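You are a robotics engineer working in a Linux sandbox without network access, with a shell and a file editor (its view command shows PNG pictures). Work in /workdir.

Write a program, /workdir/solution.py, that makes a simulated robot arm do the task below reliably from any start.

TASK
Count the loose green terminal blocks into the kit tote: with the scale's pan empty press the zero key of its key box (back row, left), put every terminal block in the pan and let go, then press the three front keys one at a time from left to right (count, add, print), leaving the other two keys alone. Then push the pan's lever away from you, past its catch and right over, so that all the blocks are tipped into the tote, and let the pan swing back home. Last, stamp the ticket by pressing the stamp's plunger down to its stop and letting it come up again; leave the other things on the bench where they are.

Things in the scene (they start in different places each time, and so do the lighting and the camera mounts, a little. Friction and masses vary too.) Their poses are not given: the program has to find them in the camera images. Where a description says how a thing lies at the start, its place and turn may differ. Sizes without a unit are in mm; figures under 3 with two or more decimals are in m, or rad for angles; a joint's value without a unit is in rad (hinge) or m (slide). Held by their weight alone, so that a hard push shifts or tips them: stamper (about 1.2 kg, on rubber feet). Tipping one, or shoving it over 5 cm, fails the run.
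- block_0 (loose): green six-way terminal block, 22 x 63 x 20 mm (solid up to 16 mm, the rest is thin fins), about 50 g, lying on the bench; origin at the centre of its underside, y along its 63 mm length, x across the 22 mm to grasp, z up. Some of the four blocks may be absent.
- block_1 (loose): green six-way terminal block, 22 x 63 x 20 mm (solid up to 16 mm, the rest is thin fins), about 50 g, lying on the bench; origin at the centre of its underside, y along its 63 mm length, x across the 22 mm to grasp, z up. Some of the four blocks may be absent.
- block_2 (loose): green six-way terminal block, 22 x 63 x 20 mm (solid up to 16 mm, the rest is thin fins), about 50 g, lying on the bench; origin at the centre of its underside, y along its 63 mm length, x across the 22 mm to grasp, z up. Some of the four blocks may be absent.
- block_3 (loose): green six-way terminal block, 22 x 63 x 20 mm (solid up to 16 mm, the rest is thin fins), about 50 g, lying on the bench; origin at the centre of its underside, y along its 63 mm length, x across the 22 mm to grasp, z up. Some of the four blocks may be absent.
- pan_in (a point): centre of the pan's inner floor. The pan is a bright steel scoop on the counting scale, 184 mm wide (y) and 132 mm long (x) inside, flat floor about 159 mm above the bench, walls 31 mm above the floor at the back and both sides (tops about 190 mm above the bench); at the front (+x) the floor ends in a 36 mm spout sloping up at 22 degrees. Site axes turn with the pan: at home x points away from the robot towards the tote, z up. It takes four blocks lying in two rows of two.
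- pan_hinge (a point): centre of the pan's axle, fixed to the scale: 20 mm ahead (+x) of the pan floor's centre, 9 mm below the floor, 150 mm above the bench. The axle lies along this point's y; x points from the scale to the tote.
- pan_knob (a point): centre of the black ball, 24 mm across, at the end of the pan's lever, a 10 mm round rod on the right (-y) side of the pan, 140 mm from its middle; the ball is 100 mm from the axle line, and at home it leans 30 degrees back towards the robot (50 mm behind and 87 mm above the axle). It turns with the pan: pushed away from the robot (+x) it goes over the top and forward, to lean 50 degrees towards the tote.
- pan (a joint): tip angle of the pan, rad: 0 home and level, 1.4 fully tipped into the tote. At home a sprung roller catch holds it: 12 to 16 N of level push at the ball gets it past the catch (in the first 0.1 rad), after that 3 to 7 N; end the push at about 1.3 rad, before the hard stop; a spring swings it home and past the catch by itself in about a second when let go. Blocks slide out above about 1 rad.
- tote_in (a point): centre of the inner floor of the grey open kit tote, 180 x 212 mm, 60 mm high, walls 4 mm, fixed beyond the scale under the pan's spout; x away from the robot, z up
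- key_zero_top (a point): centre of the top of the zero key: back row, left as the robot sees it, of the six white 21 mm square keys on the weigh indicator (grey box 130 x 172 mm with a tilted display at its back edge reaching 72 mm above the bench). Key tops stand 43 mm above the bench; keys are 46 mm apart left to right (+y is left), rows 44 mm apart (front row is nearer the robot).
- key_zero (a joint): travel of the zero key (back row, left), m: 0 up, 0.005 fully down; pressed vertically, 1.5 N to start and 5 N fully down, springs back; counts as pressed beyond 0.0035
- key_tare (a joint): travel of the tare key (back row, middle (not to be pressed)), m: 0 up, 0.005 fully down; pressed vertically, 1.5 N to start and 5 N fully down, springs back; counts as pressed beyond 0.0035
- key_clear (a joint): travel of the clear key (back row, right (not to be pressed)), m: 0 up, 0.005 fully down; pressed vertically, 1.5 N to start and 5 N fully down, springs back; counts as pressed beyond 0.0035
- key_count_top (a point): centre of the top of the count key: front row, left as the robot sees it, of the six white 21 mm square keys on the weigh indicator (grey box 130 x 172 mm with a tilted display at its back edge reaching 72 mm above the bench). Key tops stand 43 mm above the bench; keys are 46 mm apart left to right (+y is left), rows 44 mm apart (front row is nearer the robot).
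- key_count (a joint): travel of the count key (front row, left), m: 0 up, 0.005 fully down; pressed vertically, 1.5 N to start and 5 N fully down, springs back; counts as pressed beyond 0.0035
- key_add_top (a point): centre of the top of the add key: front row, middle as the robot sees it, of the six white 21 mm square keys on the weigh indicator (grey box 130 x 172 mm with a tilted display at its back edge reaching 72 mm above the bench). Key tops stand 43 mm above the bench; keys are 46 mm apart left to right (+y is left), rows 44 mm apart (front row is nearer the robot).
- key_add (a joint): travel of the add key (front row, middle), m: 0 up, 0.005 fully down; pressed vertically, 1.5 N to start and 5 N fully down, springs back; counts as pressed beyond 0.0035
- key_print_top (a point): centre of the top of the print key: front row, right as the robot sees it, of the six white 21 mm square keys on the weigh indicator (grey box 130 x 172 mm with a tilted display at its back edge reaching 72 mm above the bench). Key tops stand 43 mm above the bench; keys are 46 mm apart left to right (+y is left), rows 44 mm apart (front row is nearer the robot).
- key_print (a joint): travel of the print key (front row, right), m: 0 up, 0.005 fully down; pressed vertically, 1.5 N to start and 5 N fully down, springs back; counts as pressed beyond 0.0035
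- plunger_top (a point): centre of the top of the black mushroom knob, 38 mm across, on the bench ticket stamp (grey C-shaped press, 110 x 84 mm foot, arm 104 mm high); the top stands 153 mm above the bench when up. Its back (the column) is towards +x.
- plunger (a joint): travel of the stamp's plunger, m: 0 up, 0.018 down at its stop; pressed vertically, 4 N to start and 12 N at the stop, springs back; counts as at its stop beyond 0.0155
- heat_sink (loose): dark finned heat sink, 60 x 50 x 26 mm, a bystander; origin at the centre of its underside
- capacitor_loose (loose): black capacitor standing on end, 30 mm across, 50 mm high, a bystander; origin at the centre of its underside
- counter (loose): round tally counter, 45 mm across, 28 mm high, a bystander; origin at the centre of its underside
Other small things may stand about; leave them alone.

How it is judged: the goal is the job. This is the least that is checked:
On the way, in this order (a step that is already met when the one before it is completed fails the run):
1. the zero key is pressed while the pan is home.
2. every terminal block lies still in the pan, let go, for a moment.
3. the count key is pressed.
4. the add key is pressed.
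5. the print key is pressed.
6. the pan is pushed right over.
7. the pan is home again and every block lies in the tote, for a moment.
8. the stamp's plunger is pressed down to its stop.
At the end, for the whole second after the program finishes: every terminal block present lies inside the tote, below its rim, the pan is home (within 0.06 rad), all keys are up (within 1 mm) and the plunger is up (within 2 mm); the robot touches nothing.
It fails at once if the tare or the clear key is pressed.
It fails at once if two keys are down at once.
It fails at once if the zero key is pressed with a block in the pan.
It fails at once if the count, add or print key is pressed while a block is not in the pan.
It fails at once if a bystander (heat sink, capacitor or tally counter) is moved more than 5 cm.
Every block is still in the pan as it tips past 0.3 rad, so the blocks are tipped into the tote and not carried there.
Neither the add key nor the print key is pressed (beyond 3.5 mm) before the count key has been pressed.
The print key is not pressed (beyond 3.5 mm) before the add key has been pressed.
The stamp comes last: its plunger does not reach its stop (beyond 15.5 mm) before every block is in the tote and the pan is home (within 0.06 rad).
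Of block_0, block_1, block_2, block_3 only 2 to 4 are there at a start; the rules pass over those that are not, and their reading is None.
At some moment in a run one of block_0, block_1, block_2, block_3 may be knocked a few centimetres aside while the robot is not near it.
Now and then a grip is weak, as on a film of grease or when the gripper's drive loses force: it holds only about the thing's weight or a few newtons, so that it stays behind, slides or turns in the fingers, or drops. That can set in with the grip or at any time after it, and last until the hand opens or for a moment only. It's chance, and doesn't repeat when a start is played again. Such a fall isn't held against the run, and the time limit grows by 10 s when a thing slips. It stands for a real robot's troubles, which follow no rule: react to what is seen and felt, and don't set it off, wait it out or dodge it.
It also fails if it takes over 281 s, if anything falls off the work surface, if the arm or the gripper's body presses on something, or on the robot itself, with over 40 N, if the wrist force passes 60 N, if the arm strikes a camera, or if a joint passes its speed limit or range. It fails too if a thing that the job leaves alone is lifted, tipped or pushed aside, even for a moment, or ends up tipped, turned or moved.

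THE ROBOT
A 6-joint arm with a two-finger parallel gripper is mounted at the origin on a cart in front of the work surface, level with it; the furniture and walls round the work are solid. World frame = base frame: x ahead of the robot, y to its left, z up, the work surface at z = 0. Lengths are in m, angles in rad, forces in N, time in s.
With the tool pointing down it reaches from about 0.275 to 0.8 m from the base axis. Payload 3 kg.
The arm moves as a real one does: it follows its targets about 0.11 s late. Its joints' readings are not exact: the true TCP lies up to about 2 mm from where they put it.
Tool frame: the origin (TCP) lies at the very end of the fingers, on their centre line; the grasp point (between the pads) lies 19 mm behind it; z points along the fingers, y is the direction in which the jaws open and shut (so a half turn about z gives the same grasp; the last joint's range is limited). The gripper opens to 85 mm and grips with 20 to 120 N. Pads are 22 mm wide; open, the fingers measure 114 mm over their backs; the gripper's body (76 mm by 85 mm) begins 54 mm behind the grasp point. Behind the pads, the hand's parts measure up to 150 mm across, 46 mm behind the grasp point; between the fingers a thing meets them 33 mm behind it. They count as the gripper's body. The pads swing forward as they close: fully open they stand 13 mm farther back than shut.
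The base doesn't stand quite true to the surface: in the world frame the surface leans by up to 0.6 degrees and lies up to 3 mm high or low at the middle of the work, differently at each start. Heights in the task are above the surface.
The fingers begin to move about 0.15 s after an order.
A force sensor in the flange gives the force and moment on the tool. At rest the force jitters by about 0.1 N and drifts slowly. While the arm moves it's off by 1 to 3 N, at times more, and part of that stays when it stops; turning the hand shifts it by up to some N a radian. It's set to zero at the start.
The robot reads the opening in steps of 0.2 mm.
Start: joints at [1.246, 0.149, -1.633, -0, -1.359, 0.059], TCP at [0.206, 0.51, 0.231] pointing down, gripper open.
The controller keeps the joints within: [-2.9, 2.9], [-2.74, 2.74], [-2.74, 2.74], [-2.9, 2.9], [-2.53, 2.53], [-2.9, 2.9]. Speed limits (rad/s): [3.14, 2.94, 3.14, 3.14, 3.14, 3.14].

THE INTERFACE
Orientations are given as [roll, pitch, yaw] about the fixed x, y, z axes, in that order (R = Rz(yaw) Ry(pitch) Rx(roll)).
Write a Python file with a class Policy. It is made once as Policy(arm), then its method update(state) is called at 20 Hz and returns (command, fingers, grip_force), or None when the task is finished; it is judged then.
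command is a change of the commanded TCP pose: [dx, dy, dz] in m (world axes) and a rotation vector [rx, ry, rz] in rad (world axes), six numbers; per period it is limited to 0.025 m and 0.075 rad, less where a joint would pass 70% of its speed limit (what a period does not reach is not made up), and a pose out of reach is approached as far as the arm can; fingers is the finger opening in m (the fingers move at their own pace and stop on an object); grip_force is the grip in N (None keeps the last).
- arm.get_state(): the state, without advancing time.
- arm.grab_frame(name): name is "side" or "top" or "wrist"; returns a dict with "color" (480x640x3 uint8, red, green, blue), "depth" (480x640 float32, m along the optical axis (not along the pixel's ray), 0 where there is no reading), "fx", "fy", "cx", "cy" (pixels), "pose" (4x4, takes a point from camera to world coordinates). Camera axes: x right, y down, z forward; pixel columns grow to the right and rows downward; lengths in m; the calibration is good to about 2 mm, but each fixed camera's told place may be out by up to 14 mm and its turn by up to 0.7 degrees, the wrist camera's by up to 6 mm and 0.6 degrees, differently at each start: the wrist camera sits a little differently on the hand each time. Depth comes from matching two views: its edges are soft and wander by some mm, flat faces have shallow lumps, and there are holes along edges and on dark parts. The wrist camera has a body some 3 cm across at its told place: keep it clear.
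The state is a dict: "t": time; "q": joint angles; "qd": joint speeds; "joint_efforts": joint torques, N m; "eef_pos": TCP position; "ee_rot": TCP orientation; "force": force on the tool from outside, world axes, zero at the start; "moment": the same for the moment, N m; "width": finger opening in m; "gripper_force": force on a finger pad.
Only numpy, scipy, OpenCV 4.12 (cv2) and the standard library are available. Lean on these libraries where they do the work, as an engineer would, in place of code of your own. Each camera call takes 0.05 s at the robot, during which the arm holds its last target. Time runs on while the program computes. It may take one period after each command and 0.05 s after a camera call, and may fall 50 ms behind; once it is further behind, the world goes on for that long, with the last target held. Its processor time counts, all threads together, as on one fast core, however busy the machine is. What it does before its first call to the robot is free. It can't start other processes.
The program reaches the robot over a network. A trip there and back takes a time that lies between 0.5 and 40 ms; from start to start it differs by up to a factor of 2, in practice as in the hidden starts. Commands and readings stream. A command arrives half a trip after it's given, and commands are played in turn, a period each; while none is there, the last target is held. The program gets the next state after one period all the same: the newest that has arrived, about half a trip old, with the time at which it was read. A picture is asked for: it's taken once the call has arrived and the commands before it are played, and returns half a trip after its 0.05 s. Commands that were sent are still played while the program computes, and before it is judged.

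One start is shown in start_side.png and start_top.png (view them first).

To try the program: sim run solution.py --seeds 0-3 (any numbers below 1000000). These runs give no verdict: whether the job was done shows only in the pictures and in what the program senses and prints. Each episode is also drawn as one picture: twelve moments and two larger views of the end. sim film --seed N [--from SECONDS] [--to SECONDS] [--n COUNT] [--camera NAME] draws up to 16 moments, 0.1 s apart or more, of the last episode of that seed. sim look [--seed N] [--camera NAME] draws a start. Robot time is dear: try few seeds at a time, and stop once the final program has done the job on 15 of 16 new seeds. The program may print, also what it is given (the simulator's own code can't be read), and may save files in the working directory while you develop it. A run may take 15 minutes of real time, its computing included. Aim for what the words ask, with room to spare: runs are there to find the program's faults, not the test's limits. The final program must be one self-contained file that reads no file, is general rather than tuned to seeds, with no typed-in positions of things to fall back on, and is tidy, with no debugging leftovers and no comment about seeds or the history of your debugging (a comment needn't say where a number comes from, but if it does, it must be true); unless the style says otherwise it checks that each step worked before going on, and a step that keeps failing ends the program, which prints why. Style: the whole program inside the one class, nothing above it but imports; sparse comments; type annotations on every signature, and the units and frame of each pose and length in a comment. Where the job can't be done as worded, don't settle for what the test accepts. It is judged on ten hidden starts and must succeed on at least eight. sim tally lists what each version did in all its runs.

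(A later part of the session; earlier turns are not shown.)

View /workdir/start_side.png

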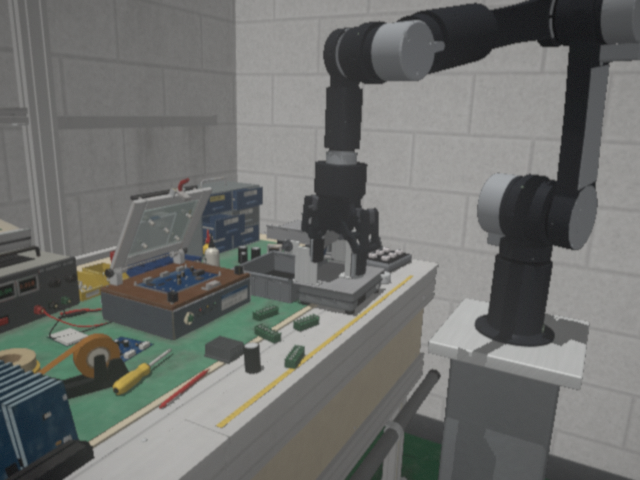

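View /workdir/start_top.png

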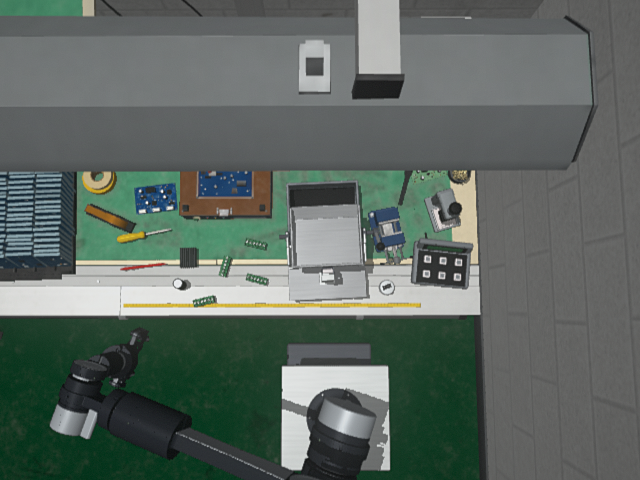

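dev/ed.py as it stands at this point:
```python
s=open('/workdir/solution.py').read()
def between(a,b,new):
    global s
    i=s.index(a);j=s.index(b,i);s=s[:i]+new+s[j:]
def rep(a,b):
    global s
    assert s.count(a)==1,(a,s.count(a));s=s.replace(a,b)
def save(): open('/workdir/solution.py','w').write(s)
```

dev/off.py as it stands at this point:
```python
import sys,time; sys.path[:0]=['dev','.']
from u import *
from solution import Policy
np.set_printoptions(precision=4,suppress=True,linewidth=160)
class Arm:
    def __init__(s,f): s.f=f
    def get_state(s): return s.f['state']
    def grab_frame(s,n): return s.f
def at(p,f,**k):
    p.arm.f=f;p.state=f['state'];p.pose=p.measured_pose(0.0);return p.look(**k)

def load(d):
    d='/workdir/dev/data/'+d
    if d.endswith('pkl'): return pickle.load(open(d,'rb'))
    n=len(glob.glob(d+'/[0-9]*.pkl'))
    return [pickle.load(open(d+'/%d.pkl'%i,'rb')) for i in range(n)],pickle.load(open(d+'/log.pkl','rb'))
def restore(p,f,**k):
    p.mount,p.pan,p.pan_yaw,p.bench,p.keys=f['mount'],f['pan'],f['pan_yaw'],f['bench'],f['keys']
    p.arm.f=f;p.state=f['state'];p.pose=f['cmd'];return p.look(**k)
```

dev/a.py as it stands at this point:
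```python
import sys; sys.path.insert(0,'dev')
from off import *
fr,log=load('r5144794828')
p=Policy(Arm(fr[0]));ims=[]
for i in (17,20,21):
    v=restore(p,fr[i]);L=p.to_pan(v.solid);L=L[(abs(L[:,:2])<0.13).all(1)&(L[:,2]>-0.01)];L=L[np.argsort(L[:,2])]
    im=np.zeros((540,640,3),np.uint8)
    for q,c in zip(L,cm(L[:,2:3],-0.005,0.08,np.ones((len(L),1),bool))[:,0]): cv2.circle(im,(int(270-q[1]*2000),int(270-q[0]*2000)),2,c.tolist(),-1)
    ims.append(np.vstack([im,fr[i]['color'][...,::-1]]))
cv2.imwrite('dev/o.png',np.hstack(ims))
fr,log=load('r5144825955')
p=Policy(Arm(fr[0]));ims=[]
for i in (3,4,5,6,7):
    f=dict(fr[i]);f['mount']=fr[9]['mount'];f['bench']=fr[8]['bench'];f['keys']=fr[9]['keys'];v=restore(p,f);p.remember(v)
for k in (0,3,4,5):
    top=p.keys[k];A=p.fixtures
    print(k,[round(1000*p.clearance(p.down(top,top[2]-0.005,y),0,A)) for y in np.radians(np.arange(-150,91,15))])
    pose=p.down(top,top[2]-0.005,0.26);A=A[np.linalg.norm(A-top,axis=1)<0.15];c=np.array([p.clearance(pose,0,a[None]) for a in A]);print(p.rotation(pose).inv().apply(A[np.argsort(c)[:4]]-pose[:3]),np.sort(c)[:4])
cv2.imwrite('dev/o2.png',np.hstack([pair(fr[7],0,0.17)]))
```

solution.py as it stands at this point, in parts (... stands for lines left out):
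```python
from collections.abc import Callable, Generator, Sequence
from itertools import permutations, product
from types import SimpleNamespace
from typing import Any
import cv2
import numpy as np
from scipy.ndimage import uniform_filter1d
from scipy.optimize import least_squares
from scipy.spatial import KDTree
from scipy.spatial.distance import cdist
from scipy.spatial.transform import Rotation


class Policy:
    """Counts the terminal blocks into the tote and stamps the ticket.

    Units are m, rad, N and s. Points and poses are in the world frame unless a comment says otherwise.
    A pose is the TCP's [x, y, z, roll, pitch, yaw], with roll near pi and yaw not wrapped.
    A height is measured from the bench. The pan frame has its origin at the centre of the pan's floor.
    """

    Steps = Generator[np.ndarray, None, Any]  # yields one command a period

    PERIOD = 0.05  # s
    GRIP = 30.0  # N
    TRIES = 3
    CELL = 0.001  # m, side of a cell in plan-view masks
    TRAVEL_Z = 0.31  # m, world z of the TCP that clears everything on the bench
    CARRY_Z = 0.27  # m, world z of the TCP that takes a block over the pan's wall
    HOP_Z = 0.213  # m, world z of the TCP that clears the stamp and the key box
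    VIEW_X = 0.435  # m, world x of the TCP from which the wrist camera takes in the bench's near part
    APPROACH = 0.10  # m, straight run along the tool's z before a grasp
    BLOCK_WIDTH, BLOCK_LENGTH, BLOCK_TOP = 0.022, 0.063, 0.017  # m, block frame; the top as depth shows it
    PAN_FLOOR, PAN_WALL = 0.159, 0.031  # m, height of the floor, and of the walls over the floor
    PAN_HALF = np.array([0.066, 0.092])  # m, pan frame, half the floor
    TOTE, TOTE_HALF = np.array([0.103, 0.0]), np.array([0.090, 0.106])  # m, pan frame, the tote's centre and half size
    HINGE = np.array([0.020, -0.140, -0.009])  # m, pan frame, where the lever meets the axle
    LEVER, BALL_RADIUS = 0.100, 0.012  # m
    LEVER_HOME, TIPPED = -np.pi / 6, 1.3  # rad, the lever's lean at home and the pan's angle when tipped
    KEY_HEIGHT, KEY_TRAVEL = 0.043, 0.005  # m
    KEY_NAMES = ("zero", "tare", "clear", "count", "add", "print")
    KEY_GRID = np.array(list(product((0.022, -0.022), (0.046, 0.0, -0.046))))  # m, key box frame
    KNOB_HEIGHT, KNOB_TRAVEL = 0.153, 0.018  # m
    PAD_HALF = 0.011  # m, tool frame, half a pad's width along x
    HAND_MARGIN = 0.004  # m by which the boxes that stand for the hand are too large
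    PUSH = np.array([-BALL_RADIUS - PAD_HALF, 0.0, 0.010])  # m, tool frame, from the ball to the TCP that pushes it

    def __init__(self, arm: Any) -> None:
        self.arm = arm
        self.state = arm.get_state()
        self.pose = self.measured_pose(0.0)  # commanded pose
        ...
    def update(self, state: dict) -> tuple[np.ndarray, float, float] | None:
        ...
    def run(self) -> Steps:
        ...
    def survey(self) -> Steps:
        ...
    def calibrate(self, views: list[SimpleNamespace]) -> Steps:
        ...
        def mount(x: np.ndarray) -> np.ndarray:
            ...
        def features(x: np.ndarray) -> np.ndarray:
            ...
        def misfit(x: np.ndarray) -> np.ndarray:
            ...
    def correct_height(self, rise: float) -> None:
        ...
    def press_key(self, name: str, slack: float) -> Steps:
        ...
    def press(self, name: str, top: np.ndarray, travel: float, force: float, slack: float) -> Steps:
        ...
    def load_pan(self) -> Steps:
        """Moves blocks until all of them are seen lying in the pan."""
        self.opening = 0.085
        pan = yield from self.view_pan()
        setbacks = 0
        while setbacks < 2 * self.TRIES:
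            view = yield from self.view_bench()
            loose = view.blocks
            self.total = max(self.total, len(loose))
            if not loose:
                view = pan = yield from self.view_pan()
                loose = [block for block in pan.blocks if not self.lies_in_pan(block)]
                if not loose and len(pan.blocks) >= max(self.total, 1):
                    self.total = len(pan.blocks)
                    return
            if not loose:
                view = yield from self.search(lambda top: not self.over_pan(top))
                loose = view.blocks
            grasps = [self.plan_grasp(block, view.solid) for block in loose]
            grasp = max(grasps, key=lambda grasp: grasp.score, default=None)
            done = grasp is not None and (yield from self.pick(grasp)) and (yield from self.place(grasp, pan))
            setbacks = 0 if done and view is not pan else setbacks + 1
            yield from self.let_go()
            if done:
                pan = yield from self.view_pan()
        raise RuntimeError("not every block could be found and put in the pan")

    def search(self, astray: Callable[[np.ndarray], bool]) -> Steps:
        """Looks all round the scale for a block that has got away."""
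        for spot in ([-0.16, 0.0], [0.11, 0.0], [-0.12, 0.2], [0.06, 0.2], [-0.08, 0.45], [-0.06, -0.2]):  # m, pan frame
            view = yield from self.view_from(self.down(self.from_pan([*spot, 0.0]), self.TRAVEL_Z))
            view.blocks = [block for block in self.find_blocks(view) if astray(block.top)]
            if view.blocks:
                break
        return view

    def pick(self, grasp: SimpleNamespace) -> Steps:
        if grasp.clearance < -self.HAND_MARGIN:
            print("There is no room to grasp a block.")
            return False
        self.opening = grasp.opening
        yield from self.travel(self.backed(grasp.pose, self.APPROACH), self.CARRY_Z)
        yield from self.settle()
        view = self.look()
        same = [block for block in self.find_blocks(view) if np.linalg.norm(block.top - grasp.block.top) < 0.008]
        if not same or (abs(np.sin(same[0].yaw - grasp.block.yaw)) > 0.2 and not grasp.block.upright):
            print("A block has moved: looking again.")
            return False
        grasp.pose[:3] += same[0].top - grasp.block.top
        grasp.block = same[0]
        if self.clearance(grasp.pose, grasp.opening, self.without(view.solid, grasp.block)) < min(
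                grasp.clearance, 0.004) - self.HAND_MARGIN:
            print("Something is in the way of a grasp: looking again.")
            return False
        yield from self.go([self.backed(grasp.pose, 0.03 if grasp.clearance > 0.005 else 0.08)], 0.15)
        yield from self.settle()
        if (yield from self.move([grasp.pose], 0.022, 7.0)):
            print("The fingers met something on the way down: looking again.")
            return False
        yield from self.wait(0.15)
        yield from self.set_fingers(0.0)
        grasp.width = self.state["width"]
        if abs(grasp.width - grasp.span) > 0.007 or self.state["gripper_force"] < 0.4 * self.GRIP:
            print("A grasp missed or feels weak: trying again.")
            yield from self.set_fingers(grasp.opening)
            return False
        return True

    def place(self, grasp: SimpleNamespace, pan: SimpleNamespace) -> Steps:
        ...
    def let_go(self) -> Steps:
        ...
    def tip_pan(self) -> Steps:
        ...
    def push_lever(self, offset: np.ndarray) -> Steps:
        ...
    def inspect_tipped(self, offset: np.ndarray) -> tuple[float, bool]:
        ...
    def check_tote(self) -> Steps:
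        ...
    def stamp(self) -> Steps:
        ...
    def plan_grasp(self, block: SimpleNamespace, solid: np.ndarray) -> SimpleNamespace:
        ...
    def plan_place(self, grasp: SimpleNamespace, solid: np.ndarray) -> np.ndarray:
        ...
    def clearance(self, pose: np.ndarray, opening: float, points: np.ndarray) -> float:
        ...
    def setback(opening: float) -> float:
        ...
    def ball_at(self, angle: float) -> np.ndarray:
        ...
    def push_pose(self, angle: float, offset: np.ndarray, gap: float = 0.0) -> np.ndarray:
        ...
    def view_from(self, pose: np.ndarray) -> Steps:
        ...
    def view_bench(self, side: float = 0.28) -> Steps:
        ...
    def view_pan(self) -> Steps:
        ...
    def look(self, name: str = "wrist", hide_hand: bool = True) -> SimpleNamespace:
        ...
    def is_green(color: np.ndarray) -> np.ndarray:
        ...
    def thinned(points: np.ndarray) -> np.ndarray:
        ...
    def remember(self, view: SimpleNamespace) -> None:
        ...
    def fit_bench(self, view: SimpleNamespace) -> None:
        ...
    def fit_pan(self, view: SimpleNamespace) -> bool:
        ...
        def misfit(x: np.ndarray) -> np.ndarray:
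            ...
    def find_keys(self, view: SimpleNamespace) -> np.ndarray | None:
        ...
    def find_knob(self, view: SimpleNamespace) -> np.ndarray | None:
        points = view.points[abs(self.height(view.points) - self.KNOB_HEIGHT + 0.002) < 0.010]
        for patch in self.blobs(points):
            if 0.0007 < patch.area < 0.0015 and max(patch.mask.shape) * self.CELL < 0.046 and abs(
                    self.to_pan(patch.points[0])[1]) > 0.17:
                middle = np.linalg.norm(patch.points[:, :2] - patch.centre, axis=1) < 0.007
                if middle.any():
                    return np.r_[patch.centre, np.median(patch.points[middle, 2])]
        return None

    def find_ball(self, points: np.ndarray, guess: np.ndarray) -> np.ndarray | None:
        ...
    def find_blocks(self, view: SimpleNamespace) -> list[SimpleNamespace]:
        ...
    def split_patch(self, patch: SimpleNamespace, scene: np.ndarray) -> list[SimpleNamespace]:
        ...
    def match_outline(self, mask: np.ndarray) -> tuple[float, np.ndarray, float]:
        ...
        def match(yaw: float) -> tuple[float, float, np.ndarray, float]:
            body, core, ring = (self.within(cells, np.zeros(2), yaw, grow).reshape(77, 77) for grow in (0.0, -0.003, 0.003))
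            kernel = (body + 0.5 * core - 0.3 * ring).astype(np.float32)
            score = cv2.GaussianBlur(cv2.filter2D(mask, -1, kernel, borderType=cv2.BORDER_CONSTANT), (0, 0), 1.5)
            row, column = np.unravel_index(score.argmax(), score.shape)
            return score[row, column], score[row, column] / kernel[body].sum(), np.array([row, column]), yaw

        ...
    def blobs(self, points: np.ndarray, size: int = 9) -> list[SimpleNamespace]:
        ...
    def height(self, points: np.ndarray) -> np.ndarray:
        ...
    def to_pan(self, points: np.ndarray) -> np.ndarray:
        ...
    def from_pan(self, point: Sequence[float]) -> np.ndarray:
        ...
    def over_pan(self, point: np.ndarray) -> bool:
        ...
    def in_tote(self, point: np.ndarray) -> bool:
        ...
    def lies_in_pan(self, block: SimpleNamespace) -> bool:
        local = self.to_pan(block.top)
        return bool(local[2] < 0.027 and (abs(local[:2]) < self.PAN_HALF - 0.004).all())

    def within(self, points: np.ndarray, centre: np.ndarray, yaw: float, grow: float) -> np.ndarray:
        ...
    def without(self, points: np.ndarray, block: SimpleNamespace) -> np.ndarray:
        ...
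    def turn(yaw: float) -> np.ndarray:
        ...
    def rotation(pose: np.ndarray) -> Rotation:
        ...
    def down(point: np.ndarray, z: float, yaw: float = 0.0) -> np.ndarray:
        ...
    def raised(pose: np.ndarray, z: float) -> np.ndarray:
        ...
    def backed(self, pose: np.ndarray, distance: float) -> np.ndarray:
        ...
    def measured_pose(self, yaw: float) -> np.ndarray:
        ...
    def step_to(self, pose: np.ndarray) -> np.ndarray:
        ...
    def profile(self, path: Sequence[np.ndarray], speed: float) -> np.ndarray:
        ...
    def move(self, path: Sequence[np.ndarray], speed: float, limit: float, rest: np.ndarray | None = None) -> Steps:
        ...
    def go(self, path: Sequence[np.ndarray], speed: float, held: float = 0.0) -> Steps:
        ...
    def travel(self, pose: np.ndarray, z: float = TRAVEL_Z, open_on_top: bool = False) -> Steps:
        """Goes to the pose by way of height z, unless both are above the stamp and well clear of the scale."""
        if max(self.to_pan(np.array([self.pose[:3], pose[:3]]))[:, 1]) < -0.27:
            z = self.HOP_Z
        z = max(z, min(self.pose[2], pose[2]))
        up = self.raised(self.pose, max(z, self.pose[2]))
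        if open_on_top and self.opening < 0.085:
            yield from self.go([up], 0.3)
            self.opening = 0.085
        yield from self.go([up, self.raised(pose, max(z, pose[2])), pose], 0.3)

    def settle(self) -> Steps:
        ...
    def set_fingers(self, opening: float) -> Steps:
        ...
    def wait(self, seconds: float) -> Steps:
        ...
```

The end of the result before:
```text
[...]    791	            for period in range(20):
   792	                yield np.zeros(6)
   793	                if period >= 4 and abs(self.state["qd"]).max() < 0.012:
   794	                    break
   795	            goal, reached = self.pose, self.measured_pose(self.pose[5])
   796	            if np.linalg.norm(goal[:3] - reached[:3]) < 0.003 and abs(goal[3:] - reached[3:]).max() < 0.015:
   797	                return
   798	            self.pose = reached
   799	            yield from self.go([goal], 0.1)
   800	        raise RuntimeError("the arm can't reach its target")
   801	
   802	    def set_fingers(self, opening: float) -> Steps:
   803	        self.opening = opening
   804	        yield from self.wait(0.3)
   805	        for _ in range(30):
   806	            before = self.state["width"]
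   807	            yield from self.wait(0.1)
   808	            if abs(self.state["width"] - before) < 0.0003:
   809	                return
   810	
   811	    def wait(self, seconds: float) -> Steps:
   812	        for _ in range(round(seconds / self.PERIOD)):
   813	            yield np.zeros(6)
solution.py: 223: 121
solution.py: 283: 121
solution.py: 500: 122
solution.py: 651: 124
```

```bash
cd /workdir; sed -n 241,580p solution.py
```

```text
            return False
        grasp.pose[:3] += same[0].top - grasp.block.top
        grasp.block = same[0]
        if self.clearance(grasp.pose, grasp.opening, self.without(view.solid, grasp.block)) < min(
                grasp.clearance, 0.004) - self.HAND_MARGIN:
            print("Something is in the way of a grasp: looking again.")
            return False
        yield from self.go([self.backed(grasp.pose, 0.03 if grasp.clearance > 0.005 else 0.08)], 0.15)
        yield from self.settle()
        if (yield from self.move([grasp.pose], 0.022, 7.0)):
            print("The fingers met something on the way down: looking again.")
            return False
        yield from self.wait(0.15)
        yield from self.set_fingers(0.0)
        grasp.width = self.state["width"]
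        if abs(grasp.width - grasp.span) > 0.007 or self.state["gripper_force"] < 0.4 * self.GRIP:
            print("A grasp missed or feels weak: trying again.")
            yield from self.set_fingers(grasp.opening)
            return False
        return True

    def place(self, grasp: SimpleNamespace, pan: SimpleNamespace) -> Steps:
        yaw = self.plan_place(grasp, pan.solid)[5]
        heading = np.array([np.cos(yaw), np.sin(yaw), 0.0])
        lookout = self.down(self.pan - [0.035, 0.05, 0.0] * heading, self.CARRY_Z + 0.02, yaw)
        clear = self.backed(self.pose, self.APPROACH)
        path, side = [clear], self.to_pan(clear[:3])[1]
        if side < 0.24:
            path.append(self.raised(clear, max(clear[2], self.CARRY_Z)))
        if side > 0.16:  # in over the axle's bracket, where a falling block can't get under the pan
            path.append(self.down(self.from_pan([-0.015, min(side, 0.22), 0.0]), self.CARRY_Z, yaw))
        if not (yield from self.go([*path, lookout], 0.2, grasp.width)):
            print("A block slipped out of the fingers: looking for it.")
            return False
        yield from self.settle()

        # What was seen in the pan before still counts, except where bare floor shows now.
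        solid = self.look().solid
        floor = solid[abs(solid[:, 2] - self.pan[2]) < 0.003, :2]
        inside = (abs(self.to_pan(pan.solid)[:, :2]) < self.PAN_HALF - 0.004).all(1)
        gone = inside & (KDTree(floor).query(pan.solid[:, :2], distance_upper_bound=0.004)[0] < np.inf)
        pose = self.plan_place(grasp, np.vstack([pan.solid[~gone], solid]))
        if (yield from self.go([self.raised(pose, self.CARRY_Z), self.raised(pose, pose[2] + 0.04)], 0.15, grasp.width)):
            yield from self.wait(0.2)
            yield from self.move([pose], 0.02, 5.0)
            yield from self.wait(0.15)
        return True

    def let_go(self) -> Steps:
        if self.opening == 0.0:
            yield from self.set_fingers(min(self.state["width"] + 0.012, 0.085))
        if self.pose[2] < self.CARRY_Z - 0.01:
            yield from self.move([self.backed(self.pose, self.APPROACH)], 0.15, np.inf)

    def tip_pan(self) -> Steps:
        view = yield from self.view_pan()
        ball = self.find_ball(view.points, self.ball_at(0.0))
        offset = np.zeros(3) if ball is None else ball - self.ball_at(0.0)
        for _ in range(self.TRIES):
            over = yield from self.push_lever(offset)
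            away = self.pose + np.r_[self.from_pan([-0.07, 0.0, 0.08]) - self.pan, 0.0, 0.0, 0.0]
            yield from self.move([away], 0.4, np.inf)
            self.opening = 0.085
            yield from self.wait(1.0)
            if not (yield from self.view_pan()).blocks and over:
                return
        raise RuntimeError("the pan could not be tipped empty")

    def push_lever(self, offset: np.ndarray) -> Steps:
        """Takes the ball, seen `offset` m from where the pan puts it, along its arc; returns whether it got over."""
        self.opening = 0.0
        yield from self.travel(self.push_pose(0.0, offset, 0.015))
        yield from self.settle()
        rest = self.state["force"].copy()
        arc = [self.push_pose(angle, offset) for angle in np.linspace(0.0, self.TIPPED, 27)]
        if (yield from self.move(arc[:4], 0.02, 40.0, rest)) or (yield from self.move(arc[4:], 0.045, 35.0, rest)):
            return False
        for nudge in range(1, self.TRIES + 1):
            yield from self.wait(0.8)
            angle, empty = self.inspect_tipped(offset)
            if (empty and angle > self.TIPPED - 0.04) or angle > self.TIPPED + 0.05 or nudge == self.TRIES:
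                break
            yield from self.move([self.push_pose(self.TIPPED + 0.035 * nudge, offset)], 0.02, 15.0, rest)
        return angle > self.TIPPED - 0.1

    def inspect_tipped(self, offset: np.ndarray) -> tuple[float, bool]:
        """The pan's angle while it is held over, and whether the blocks have left it."""
        view = self.look(hide_hand=False)
        hand = self.rotation(self.pose)
        ahead = hand.inv().apply(view.points - self.pose[:3])[:, 0] > self.PAD_HALF + 0.003
        pushed = self.pose[:3] - hand.apply(self.PUSH)
        ball = self.find_ball(view.points[ahead], pushed)
        arm = self.to_pan((pushed if ball is None else ball) - offset) - self.HINGE
        green = self.to_pan(view.points[view.green])
        held = (abs(green[:, :2]) < self.PAN_HALF + [0.02, 0.0]).all(1) & (green[:, 2] > -0.08)
        return np.arctan2(arm[0], arm[2]) - self.LEVER_HOME, held.sum() < 150

    def check_tote(self) -> Steps:
        """Counts the blocks in the tote; as they can hide each other, a short count means a search round it."""
        tops = []
        for ahead, pitch in ((0.075, 0.0), (0.13, 0.2)):  # m, pan frame; the second view sees under the spout
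            pose = self.down(self.from_pan([ahead, 0.0, 0.0]), self.TRAVEL_Z - 0.03, self.pan_yaw)
            pose[4] = pitch
            tops += [block.top for block in self.find_blocks((yield from self.view_from(pose)))
                     if self.in_tote(block.top) and all(np.linalg.norm(block.top - top) > 0.016 for top in tops)]
            if len(tops) >= self.total:
                return
        print(f"Only {len(tops)} of {self.total} blocks can be told apart in the tote: searching round it.")
        if (yield from self.search(lambda top: not self.in_tote(top))).blocks:
            raise RuntimeError("a block has landed outside the tote")

    def stamp(self) -> Steps:
        spot = self.down(self.knob - [0.03, 0.0, 0.0], self.KNOB_HEIGHT + 0.08)
        view = yield from self.view_from(spot)
        self.fit_bench(view)
        knob = self.find_knob(view)
        if knob is None:
            raise RuntimeError("the stamp's knob is not in sight")
        yield from self.press("stamp's plunger", knob, self.KNOB_TRAVEL, 18.0, 0.005)
        self.opening = 0.085
        yield from self.go([self.raised(self.pose, spot[2]), spot], 0.15)
        yield from self.settle()
        after = self.find_knob(self.look())
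        if after is None or after[2] < knob[2] - 0.002:
            raise RuntimeError("the stamp's plunger did not come up again")

    # ---- Planning ----

    def plan_grasp(self, block: SimpleNamespace, solid: np.ndarray) -> SimpleNamespace:
        """The plainest grasp with room round it: across the block if possible, else leaning or end to end."""
        around = self.without(np.vstack([solid, self.fixtures]), block)
        around = around[(np.linalg.norm(around[:, :2] - block.top[:2], axis=1) < 0.2) & (self.height(around) > 0.005)]
        ways = [(0.0, 0.0, self.BLOCK_WIDTH, 0.042, (0.0, 0.01, -0.01)),  # cost, turn, span, opening, shifts
                (0.002, 0.0, self.BLOCK_WIDTH, 0.033, (0.0, 0.01, -0.01, 0.017, -0.017)),
                (0.003, np.pi / 2, self.BLOCK_WIDTH if block.upright else self.BLOCK_LENGTH, 0.078,
                 (0.0, 0.004, -0.004, 0.007, -0.007))]
        options = []
        for (cost, turn, span, opening, shifts), half, pitch, roll in product(
                ways, range(-2, 3), (0.0, 0.2, -0.2, 0.35, -0.35, 0.5, -0.5, 0.62, -0.62), (0.0, 0.12, -0.12)):
            yaw = block.yaw + turn + half * np.pi
            if abs(yaw - np.arctan2(block.top[1], block.top[0])) > 2.5 or (roll and span > 0.03):
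                continue
            lift = self.PAD_HALF * abs(np.sin(pitch)) + (opening / 2 + 0.007) * abs(np.sin(roll))
            for shift in shifts:
                tips = block.top + [shift * np.cos(yaw), shift * np.sin(yaw), lift + 0.004 - self.BLOCK_TOP]
                pose = self.backed(np.r_[tips, np.pi + roll, pitch, yaw], -self.setback(span))
                pose[:2] += self.rotation(pose).apply([0.0, 0.0, 0.004])[:2]
                if 0.3 < np.hypot(*self.backed(pose, 0.4)[:2]) < 0.72:  # m, the wrist's distance from the base axis
                    price = cost + 0.005 * abs(pitch) + 0.025 * abs(roll) + 0.1 * abs(shift) + 0.0002 * abs(yaw)
                    options.append((price, pose, span, opening))
        best = SimpleNamespace(score=-np.inf, clearance=-np.inf)
        ample = 0.010  # m of clearance beyond which more is worth nothing
        for price, pose, span, opening in sorted(options, key=lambda option: option[0]):
            if ample - price <= best.score:
                break
            clearance = min(self.clearance(pose, opening, around), ample)
            if clearance - price > best.score:
                clear = self.backed(pose, self.APPROACH)
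                clearance = min(clearance, *(self.clearance(self.raised(clear, clear[2] + rise), opening, around)
                                             for rise in (0.03, 0.06, 0.09)))
            if clearance - price > best.score:
                best = SimpleNamespace(score=clearance - price, clearance=clearance, pose=pose, span=span,
                                       opening=opening, block=block)
        return best

    def plan_place(self, grasp: SimpleNamespace, solid: np.ndarray) -> np.ndarray:
        """The pose that lays the held block on a free part of the pan's floor, in two rows of two if it can."""
        local = self.to_pan(solid)
        near = (abs(local[:, :2]) < 0.17).all(1) & (local[:, 2] > 0.008)
        around, outline = solid[near], local[near & (local[:, 2] < 0.07), :2]
        slots = np.array(list(product((-0.027, 0.027), (-0.045, 0.045))))  # m, pan frame
        options = []
        for x, y, quarter, fall in product(np.linspace(-0.045, 0.045, 11), np.linspace(-0.075, 0.075, 11),
                                           range(-2, 3), (0.001, 0.022)):
            turn = self.pan_yaw + quarter * np.pi / 2 - grasp.pose[5]
            if abs(grasp.pose[5] + turn) < 2.5:
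                along_y = (quarter % 2 == 1) == (grasp.span < 0.03)
                price = 0.06 * cdist([[x, y]], slots).min() + 0.0003 * abs(turn) + 0.15 * fall + 0.002 * (not along_y)
                options.append((price, np.array([x, y]), turn, along_y, fall))
        best, best_score, ample = None, -np.inf, 0.006
        for price, spot, turn, along_y, fall in sorted(options, key=lambda option: option[0]):
            if ample - price <= best_score:
                break
            half = np.array([self.BLOCK_WIDTH, self.BLOCK_LENGTH])[::1 if along_y else -1] / 2
            room = min((abs(outline - spot) - half).max(1).min(initial=ample), (self.PAN_HALF - abs(spot) - half).min())
            if room - price <= best_score:
                continue
            top = self.from_pan([*spot, (self.BLOCK_LENGTH if grasp.block.upright else self.BLOCK_TOP) + fall])
            hold = Rotation.from_rotvec([0.0, 0.0, turn]).apply(grasp.pose[:3] - grasp.block.top)
            pose = np.r_[top + hold, np.pi, grasp.pose[4], grasp.pose[5] + turn]
            score = min(room, self.clearance(pose, grasp.span + 0.012, around)) - price
            if score > best_score:
                best, best_score = pose, score
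        if grasp.block.upright:
            best[4] -= np.copysign(0.5, best[4])  # let go leaning, it falls flat
        return best

    def clearance(self, pose: np.ndarray, opening: float, points: np.ndarray) -> float:
        """The least gap in m between the points and the hand, swept back along its z."""
        x, y, z = self.rotation(pose).inv().apply(points - pose[:3]).T if len(points) else np.zeros((3, 0))
        half, back = opening / 2, self.setback(opening)
        boxes = [(0.0, self.PAD_HALF, half + 0.0145, 0.6 * back),  # m, tool frame: mid x, half x, half y, -z of the end
                 (0.0, 0.016, half + 0.031, back + 0.042),
                 (0.0, 0.016, min(half + 0.040, 0.078), back + 0.055),
                 (0.0, 0.022, 0.062 + 0.2 * opening, 0.068),
                 (0.0, 0.041, 0.046, 0.070),
                 (0.060, 0.036, 0.025, 0.120),
                 (0.0, 0.055, 0.055, 0.170)]
        return min(np.maximum(np.maximum(abs(x - mid) - half_x, abs(y) - half_y), z + end).min(initial=1.0)
                   for mid, half_x, half_y, end in boxes)

    @staticmethod
    def setback(opening: float) -> float:
        """How far in m the fingertips stand behind the TCP at this opening."""
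        return 0.057 - np.sqrt(0.057 ** 2 - (opening / 2 - 0.005) ** 2)

    def ball_at(self, angle: float) -> np.ndarray:
        lean = self.LEVER_HOME + angle
        return self.from_pan(self.HINGE + self.LEVER * np.array([np.sin(lean), 0.0, np.cos(lean)]))

    def push_pose(self, angle: float, offset: np.ndarray, gap: float = 0.0) -> np.ndarray:
        """The side of the shut fingers `gap` m behind the ball, leaning so that their tips clear the rod."""
        pose = np.r_[self.ball_at(angle) + offset, np.pi, 0.35 * angle / self.TIPPED, self.pan_yaw]
        pose[:3] += self.rotation(pose).apply(self.PUSH - [gap, 0.0, 0.0])
        return pose

    # ---- Seeing ----

    def view_from(self, pose: np.ndarray) -> Steps:
        yield from self.travel(pose, open_on_top=True)
        yield from self.settle()
        return self.look()

    def view_bench(self, side: float = 0.28) -> Steps:
        """Looks at the bench `side` m left of the pan; the view's blocks are those outside the pan."""
        view = yield from self.view_from(self.down(np.array([self.VIEW_X, self.pan[1] + side]), self.TRAVEL_Z + 0.015))
        self.fit_bench(view)
        view.blocks = [block for block in self.find_blocks(view) if not self.over_pan(block.top)]
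        self.remember(view)
        return view

    def view_pan(self) -> Steps:
        """Looks at the pan and measures where it is; the view's blocks are those in or on it."""
        for _ in range(self.TRIES):
            view = yield from self.view_from(self.down(self.pan + [-0.015, -0.025, 0.0], self.TRAVEL_Z + 0.02))
            self.fit_bench(view)
            if self.fit_pan(view):
                view.blocks = [block for block in self.find_blocks(view) if self.over_pan(block.top)]
                self.remember(view)
                return view
            yield from self.wait(0.5)
        raise RuntimeError("the pan is not level at home")

    def look(self, name: str = "wrist", hide_hand: bool = True) -> SimpleNamespace:
        """Takes a picture as world points: all of them, which are green, and a thinned set for clearances."""
        frame = self.arm.grab_frame(name)
        camera = frame["pose"] @ self.mount if name == "wrist" else frame["pose"]
        depth = cv2.medianBlur(frame["depth"], 5)
        rows, columns = np.indices(depth.shape, np.float32)
        rays = np.dstack([(columns - frame["cx"]) / frame["fx"], (rows - frame["cy"]) / frame["fy"], np.ones_like(depth)])
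        points = cv2.transform(rays.astype(np.float32) * depth[..., None], camera[:3])
        valid = depth > 0
        if name == "wrist":
            if hide_hand:
                local = cv2.transform(points - self.pose[:3].astype(np.float32), self.rotation(self.pose).as_matrix().T)
                hand = (local[..., 2] < 0.04) & ((rows > 290) | (np.linalg.norm(local, axis=2) < 0.06))
                valid &= cv2.dilate((valid & hand).astype(np.uint8), np.ones((23, 23))) == 0
            # Soft edges leave a veil of false points behind whatever is in front.
            valid &= depth - cv2.erode(np.where(depth > 0, depth, np.float32(9)), np.ones((5, 5))) < 0.009
        valid &= points[..., 2] > -0.03
        return SimpleNamespace(camera=camera, points=points[valid], green=self.is_green(frame["color"])[valid],
                               solid=self.thinned(points[::2, ::2][valid[::2, ::2]]))

    @staticmethod
    def is_green(color: np.ndarray) -> np.ndarray:
        """Which pixels are green, once the glare of their surroundings and the tint of the light are taken out."""
        light = cv2.pow(cv2.blur(color, (3, 3)).astype(np.float32), 2.2)
        glare = cv2.GaussianBlur(cv2.resize(light, (80, 60), interpolation=cv2.INTER_AREA), (0, 0), 3.0)
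        color = cv2.pow(np.maximum(light - 0.11 * cv2.resize(glare, (640, 480)), 0.3 * light), 1 / 2.2) + 12.0
        ratios = color[..., 1:2] / color[..., ::2]  # green over red and over blue
        sample, level = ratios[::8, ::8], color[::8, ::8, 1]
        greys = sample[(abs(sample - 1.0) < 0.15).all(2) & (level > 70) & (level < 250)]
        tint = np.median(greys, axis=0) if len(greys) > 50 else np.ones(2)
        return (ratios[..., 0] > 1.19 * tint[0]) & (ratios[..., 1] > 1.09 * tint[1])

    @staticmethod
    def thinned(points: np.ndarray) -> np.ndarray:
        """One of the points from each 3 mm cube."""
        cubes = np.floor(points / 0.003).astype(np.int64) @ [1 << 32, 1 << 16, 1]
        return points[np.unique(cubes, return_index=True)[1]]

    def remember(self, view: SimpleNamespace) -> None:
        tall = view.solid[self.height(view.solid) > 0.052]
        for block in getattr(view, "blocks", []):
            tall = self.without(tall, block)
        inside = (abs(self.to_pan(tall)[:, :2]) < self.PAN_HALF - 0.006).all(1)
        self.fixtures = self.thinned(np.vstack([self.fixtures, tall[~inside]]))

    def fit_bench(self, view: SimpleNamespace) -> None:
        points = view.points[::11]
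        points = points[abs(points[:, 2]) < 0.02]
        if len(points) < 500:
            raise RuntimeError("the bench is not in sight")
        terms = np.c_[points[:, :2], np.ones(len(points))]
        self.bench = np.array([0.0, 0.0, np.median(points[:, 2])])
        for band in (0.006, 0.003, 0.002, 0.0015):  # m
            on = abs(self.height(points)) < band
            self.bench = np.linalg.lstsq(terms[on], points[on, 2], rcond=None)[0]

    def fit_pan(self, view: SimpleNamespace) -> bool:
        points = view.points[np.linalg.norm(view.points[:, :2] - self.pan[:2], axis=1) < 0.17]
        floors = self.blobs(points[abs(self.height(points) - self.PAN_FLOOR) < 0.006])
        floor = max(floors, key=lambda patch: patch.area, default=None)
        if floor is None or floor.area < 0.012:
            return False
        level = np.median(floor.points[:, 2])
        flat = floor.points[abs(floor.points[:, 0] - floor.centre[0]) < 0.045]
        if abs(np.polyfit(flat[:, 0], self.height(flat), 1)[0]) > 0.04:
            return False
        rim = points[abs(points[:, 2] - level - self.PAN_WALL) < 0.005, :2]

        def misfit(x: np.ndarray) -> np.ndarray:
            along, across = ((rim - x[:2]) @ self.turn(x[2])).T
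            sides, back = abs(across) - self.PAN_HALF[1] - 0.0015, along + self.PAN_HALF[0] + 0.0015
            return np.where(abs(sides) < abs(back), sides, back)

        if len(rim) < 300:
            return False
        rim = rim[::len(rim) // 300]
        fit = least_squares(misfit, np.r_[floor.centre, self.pan_yaw], loss="soft_l1", f_scale=0.002)
        fit = least_squares(misfit, fit.x, loss="cauchy", f_scale=0.002)
        if np.median(abs(fit.fun)) > 0.003:
            return False
        self.pan, self.pan_yaw = np.r_[fit.x[:2], level], fit.x[2]
        return True

    def find_keys(self, view: SimpleNamespace) -> np.ndarray | None:
        raised = view.points[abs(self.height(view.points) - self.KEY_HEIGHT) < 0.0045]
        tops = np.array([np.r_[patch.centre, np.percentile(patch.points[:, 2], 70)]
                         for patch in self.blobs(raised, 5) if 0.0002 < patch.area < 0.0007]).reshape(-1, 3)
```

```bash
cd /workdir; python3 - <<'E'
import sys; sys.path.insert(0,'dev')
from ed import *
rep('''    A height is measured from the bench. The pan frame has its origin at the centre of the pan's floor.
''','''    A height is measured from the bench. The pan frame has its origin at the centre of the pan's floor,
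    x towards the tote and z up. Speeds are in m/s; planners' prices are in m of clearance given up.
''')
rep("# m by which the boxes that stand for the hand are too large","# m of overlap with the hand's generous boxes that is still worth a slow try")
rep('''        self.opening = 0.0
        around = self.fixtures[''','''        if self.opening > 0.0:
            yield from self.set_fingers(0.0)
        around = self.fixtures[''')
rep('''        self.opening = 0.085
        pan = yield from self.view_pan()
''','''        pan = yield from self.view_pan()
''')
rep('''        self.opening = 0.0
        yield from self.travel(self.push_pose''','''        yield from self.set_fingers(0.0)
        yield from self.travel(self.push_pose''')
rep('''        for spot in ([-0.16, 0.0], [0.11, 0.0], [-0.12, 0.2], [0.06, 0.2], [-0.08, 0.45], [-0.06, -0.2]):  # m, pan frame
''','''        spots = [(-0.16, 0.0), (0.11, 0.0), (-0.12, 0.2), (0.06, 0.2), (-0.08, 0.45), (-0.06, -0.2)]  # m, pan frame
        for spot in spots:
''')
rep('''    def pick(self, grasp: SimpleNamespace) -> Steps:
''','''    def pick(self, grasp: SimpleNamespace) -> Steps:
        """Takes a last close look and grasps the block; returns whether it is firmly held."""
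''')
rep('''        if self.clearance(grasp.pose, grasp.opening, self.without(view.solid, grasp.block)) < min(
                grasp.clearance, 0.004) - self.HAND_MARGIN:
''','''        clearance = self.clearance(grasp.pose, grasp.opening, self.without(view.solid, grasp.block))
        if clearance < min(grasp.clearance, self.HAND_MARGIN) - self.HAND_MARGIN:
''')
rep('''pan: SimpleNamespace) -> Steps:
''','''pan: SimpleNamespace) -> Steps:
        """Carries the held block to a free spot on the pan's floor; returns whether it got over the pan."""
''')
rep("# in over the axle's bracket, where a falling block can't get under the pan","# in over the axle's bracket, so that a block that slips stays out of the tote")
rep('''        if (yield from self.go([self.raised(pose, self.CARRY_Z), self.raised(pose, pose[2] + 0.04)], 0.15, grasp.width)):
''','''        path = [self.raised(pose, self.CARRY_Z), self.raised(pose, pose[2] + 0.04)]
        if (yield from self.go(path, 0.15, grasp.width)):
''')
rep('''        ways = [(0.0, 0.0, self.BLOCK_WIDTH, 0.042, (0.0, 0.01, -0.01)),  # cost, turn, span, opening, shifts
''','''        # Price, turn of the hand (rad), span held (m), opening (m), shifts along the tool's x (m).
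        ways = [(0.0, 0.0, self.BLOCK_WIDTH, 0.042, (0.0, 0.01, -0.01)),
''')
rep("# m, the wrist's distance from the base axis","# m, from the base axis to the wrist")
rep('''        rays = np.dstack([(columns - frame["cx"]) / frame["fx"], (rows - frame["cy"]) / frame["fy"], np.ones_like(depth)])
        points = cv2.transform(rays.astype(np.float32) * depth[..., None], camera[:3])
''','''        right, below = (columns - frame["cx"]) / frame["fx"], (rows - frame["cy"]) / frame["fy"]
        points = cv2.transform(np.dstack([right * depth, below * depth, depth]).astype(np.float32), camera[:3])
''')
rep('''            tall = self.without(tall, block)
''','''            tall = tall[~self.within(tall, block.top, block.yaw, 0.006) | (tall[:, 2] > block.top[2] + 0.012)]
''')
rep('''    def remember(self, view: SimpleNamespace) -> None:
''','''    def remember(self, view: SimpleNamespace) -> None:
        """Adds the view's tall things, except blocks, to the fixtures."""
''')
between('    def fit_pan','        rim = points[abs','''    def fit_pan(self, view: SimpleNamespace) -> bool:
        """Measures the pan from its floor and rim; returns whether it is level at home."""
        points = view.points[np.linalg.norm(view.points[:, :2] - self.pan[:2], axis=1) < 0.17]
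        patches = [patch for patch in self.blobs(points[abs(self.height(points) - self.PAN_FLOOR) < 0.006])
                   if patch.area > 0.002]
        if sum(patch.area for patch in patches) < 0.012:
            return False
        floor = np.vstack([patch.points for patch in patches])
        middle, level = (floor.min(0) + floor.max(0))[:2] / 2, np.median(floor[:, 2])
        flat = floor[abs(floor[:, 0] - middle[0]) < 0.045]
        if abs(np.polyfit(flat[:, 0], self.height(flat), 1)[0]) > 0.04:
            return False
''')
rep("np.r_[floor.centre, self.pan_yaw]","np.r_[middle, self.pan_yaw]")
rep('''            if 0.0007 < patch.area < 0.0015 and max(patch.mask.shape) * self.CELL < 0.046 and abs(
                    self.to_pan(patch.points[0])[1]) > 0.17:
                middle = np.linalg.norm(patch.points[:, :2] - patch.centre, axis=1) < 0.007
                if middle.any():
                    return np.r_[patch.centre, np.median(patch.points[middle, 2])]
''','''            fits = 0.0007 < patch.area < 0.0015 and max(patch.mask.shape) * self.CELL < 0.046
            middle = np.linalg.norm(patch.points[:, :2] - patch.centre, axis=1) < 0.007
            if fits and middle.any() and abs(self.to_pan(patch.points[0])[1]) > 0.17:
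                return np.r_[patch.centre, np.median(patch.points[middle, 2])]
''')
rep('''            body, core, ring = (self.within(cells, np.zeros(2), yaw, grow).reshape(77, 77) for grow in (0.0, -0.003, 0.003))
''','''            body, core, ring = (self.within(cells, np.zeros(2), yaw, grow).reshape(77, 77)
                                for grow in (0.0, -0.003, 0.003))
''')
rep('''        local = self.to_pan(block.top)
        return bool(local[2] < 0.027 and (abs(local[:2]) < self.PAN_HALF - 0.004).all())
''','''        x, y, z = self.to_pan(block.top)
        return bool(z < 0.027 and -self.PAN_HALF[0] < x < self.PAN_HALF[0] - 0.01 and abs(y) < self.PAN_HALF[1])
''')
rep('''"""Goes to the pose by way of height z, unless both are above the stamp and well clear of the scale."""''','''"""Goes up to world z, across and down to the pose; right of the scale a lower hop does."""''')
save()
E
awk 'length>120{print FILENAME": "FNR": "length}' solution.py
cat > dev/a.py <<'E'
import sys; sys.path.insert(0,'dev')
from off import *
for d,ii in (('r4404203965',(2,9,21,25,30)),('r5144794828',(2,21,25,30))):
  fr,log=load(d);p=Policy(Arm(fr[0]))
  for i in ii:
    v=restore(p,fr[i]);p.fit_bench(v);print(i,p.fit_pan(v),p.pan,p.pan_yaw)
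v=restore(p,fr[20]);L=p.to_pan(v.solid);print(L[(abs(L[:,0])<0.06)&(L[:,1]<0)&(L[:,1]>-0.085)&(L[:,2]>0.008)])
v=restore(p,fr[32]);p.fit_bench(v);print(p.find_knob(v))
E
python3 dev/a.py && sim run solution.py --seeds 1000-1003
```

```text
2 True [0.5099 0.0538 0.1621] -0.04993373426095114
9 True [0.5119 0.0481 0.156 ] -0.044595601954975105
21 True [0.5117 0.0477 0.1562] -0.04735907374451862
25 True [0.5117 0.0477 0.1562] -0.04477265416159861
30 True [0.5118 0.0478 0.156 ] -0.044666897861634476
2 True [0.4657 0.0527 0.165 ] -0.014208416797277917
21 True [0.4652 0.0519 0.16  ] -0.019810762133622595
25 True [0.4653 0.0519 0.16  ] -0.017614087985839414
30 True [0.4655 0.0517 0.1599] -0.017079021502064928
[]
[ 0.4486 -0.3183  0.1554]
seed 1000: ran (125.72 s, 4.31 s of it while the program computed)
  peaks (forces smoothed over 0.04 s; joint_speed as a share of its limit): {'wrist_N': 23.84, 'joint_speed': 0.44}
  printed:
    Done: 3 blocks counted into the tote and the ticket stamped.
seed 1001: ran (145.97 s, 5.02 s of it while the program computed)
  peaks (forces smoothed over 0.04 s; joint_speed as a share of its limit): {'wrist_N': 25.33, 'joint_speed': 0.5}
  printed:
    Done: 4 blocks counted into the tote and the ticket stamped.
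seed 1002: ran (110.12 s, 2.83 s of it while the program computed)
  peaks (forces smoothed over 0.04 s; joint_speed as a share of its limit): {'wrist_N': 24.32, 'joint_speed': 0.46}
  printed:
    Done: 2 blocks counted into the tote and the ticket stamped.
seed 1003: ran (160.5 s, 7.37 s of it while the program computed)
  peaks (forces smoothed over 0.04 s; joint_speed as a share of its limit): {'wrist_N': 25.53, 'joint_speed': 0.45}
  printed:
    Only 3 of 4 blocks can be told apart in the tote: searching round it.
    Done: 4 blocks counted into the tote and the ticket stamped.
seed 1000 drawn, picture: /workdir/pics/film_19_1000.png
seed 1001 drawn, picture: /workdir/pics/film_19_1001.png
seed 1002 drawn, picture: /workdir/pics/film_19_1002.png
seed 1003 drawn, picture: /workdir/pics/film_19_1003.png
4 run
```

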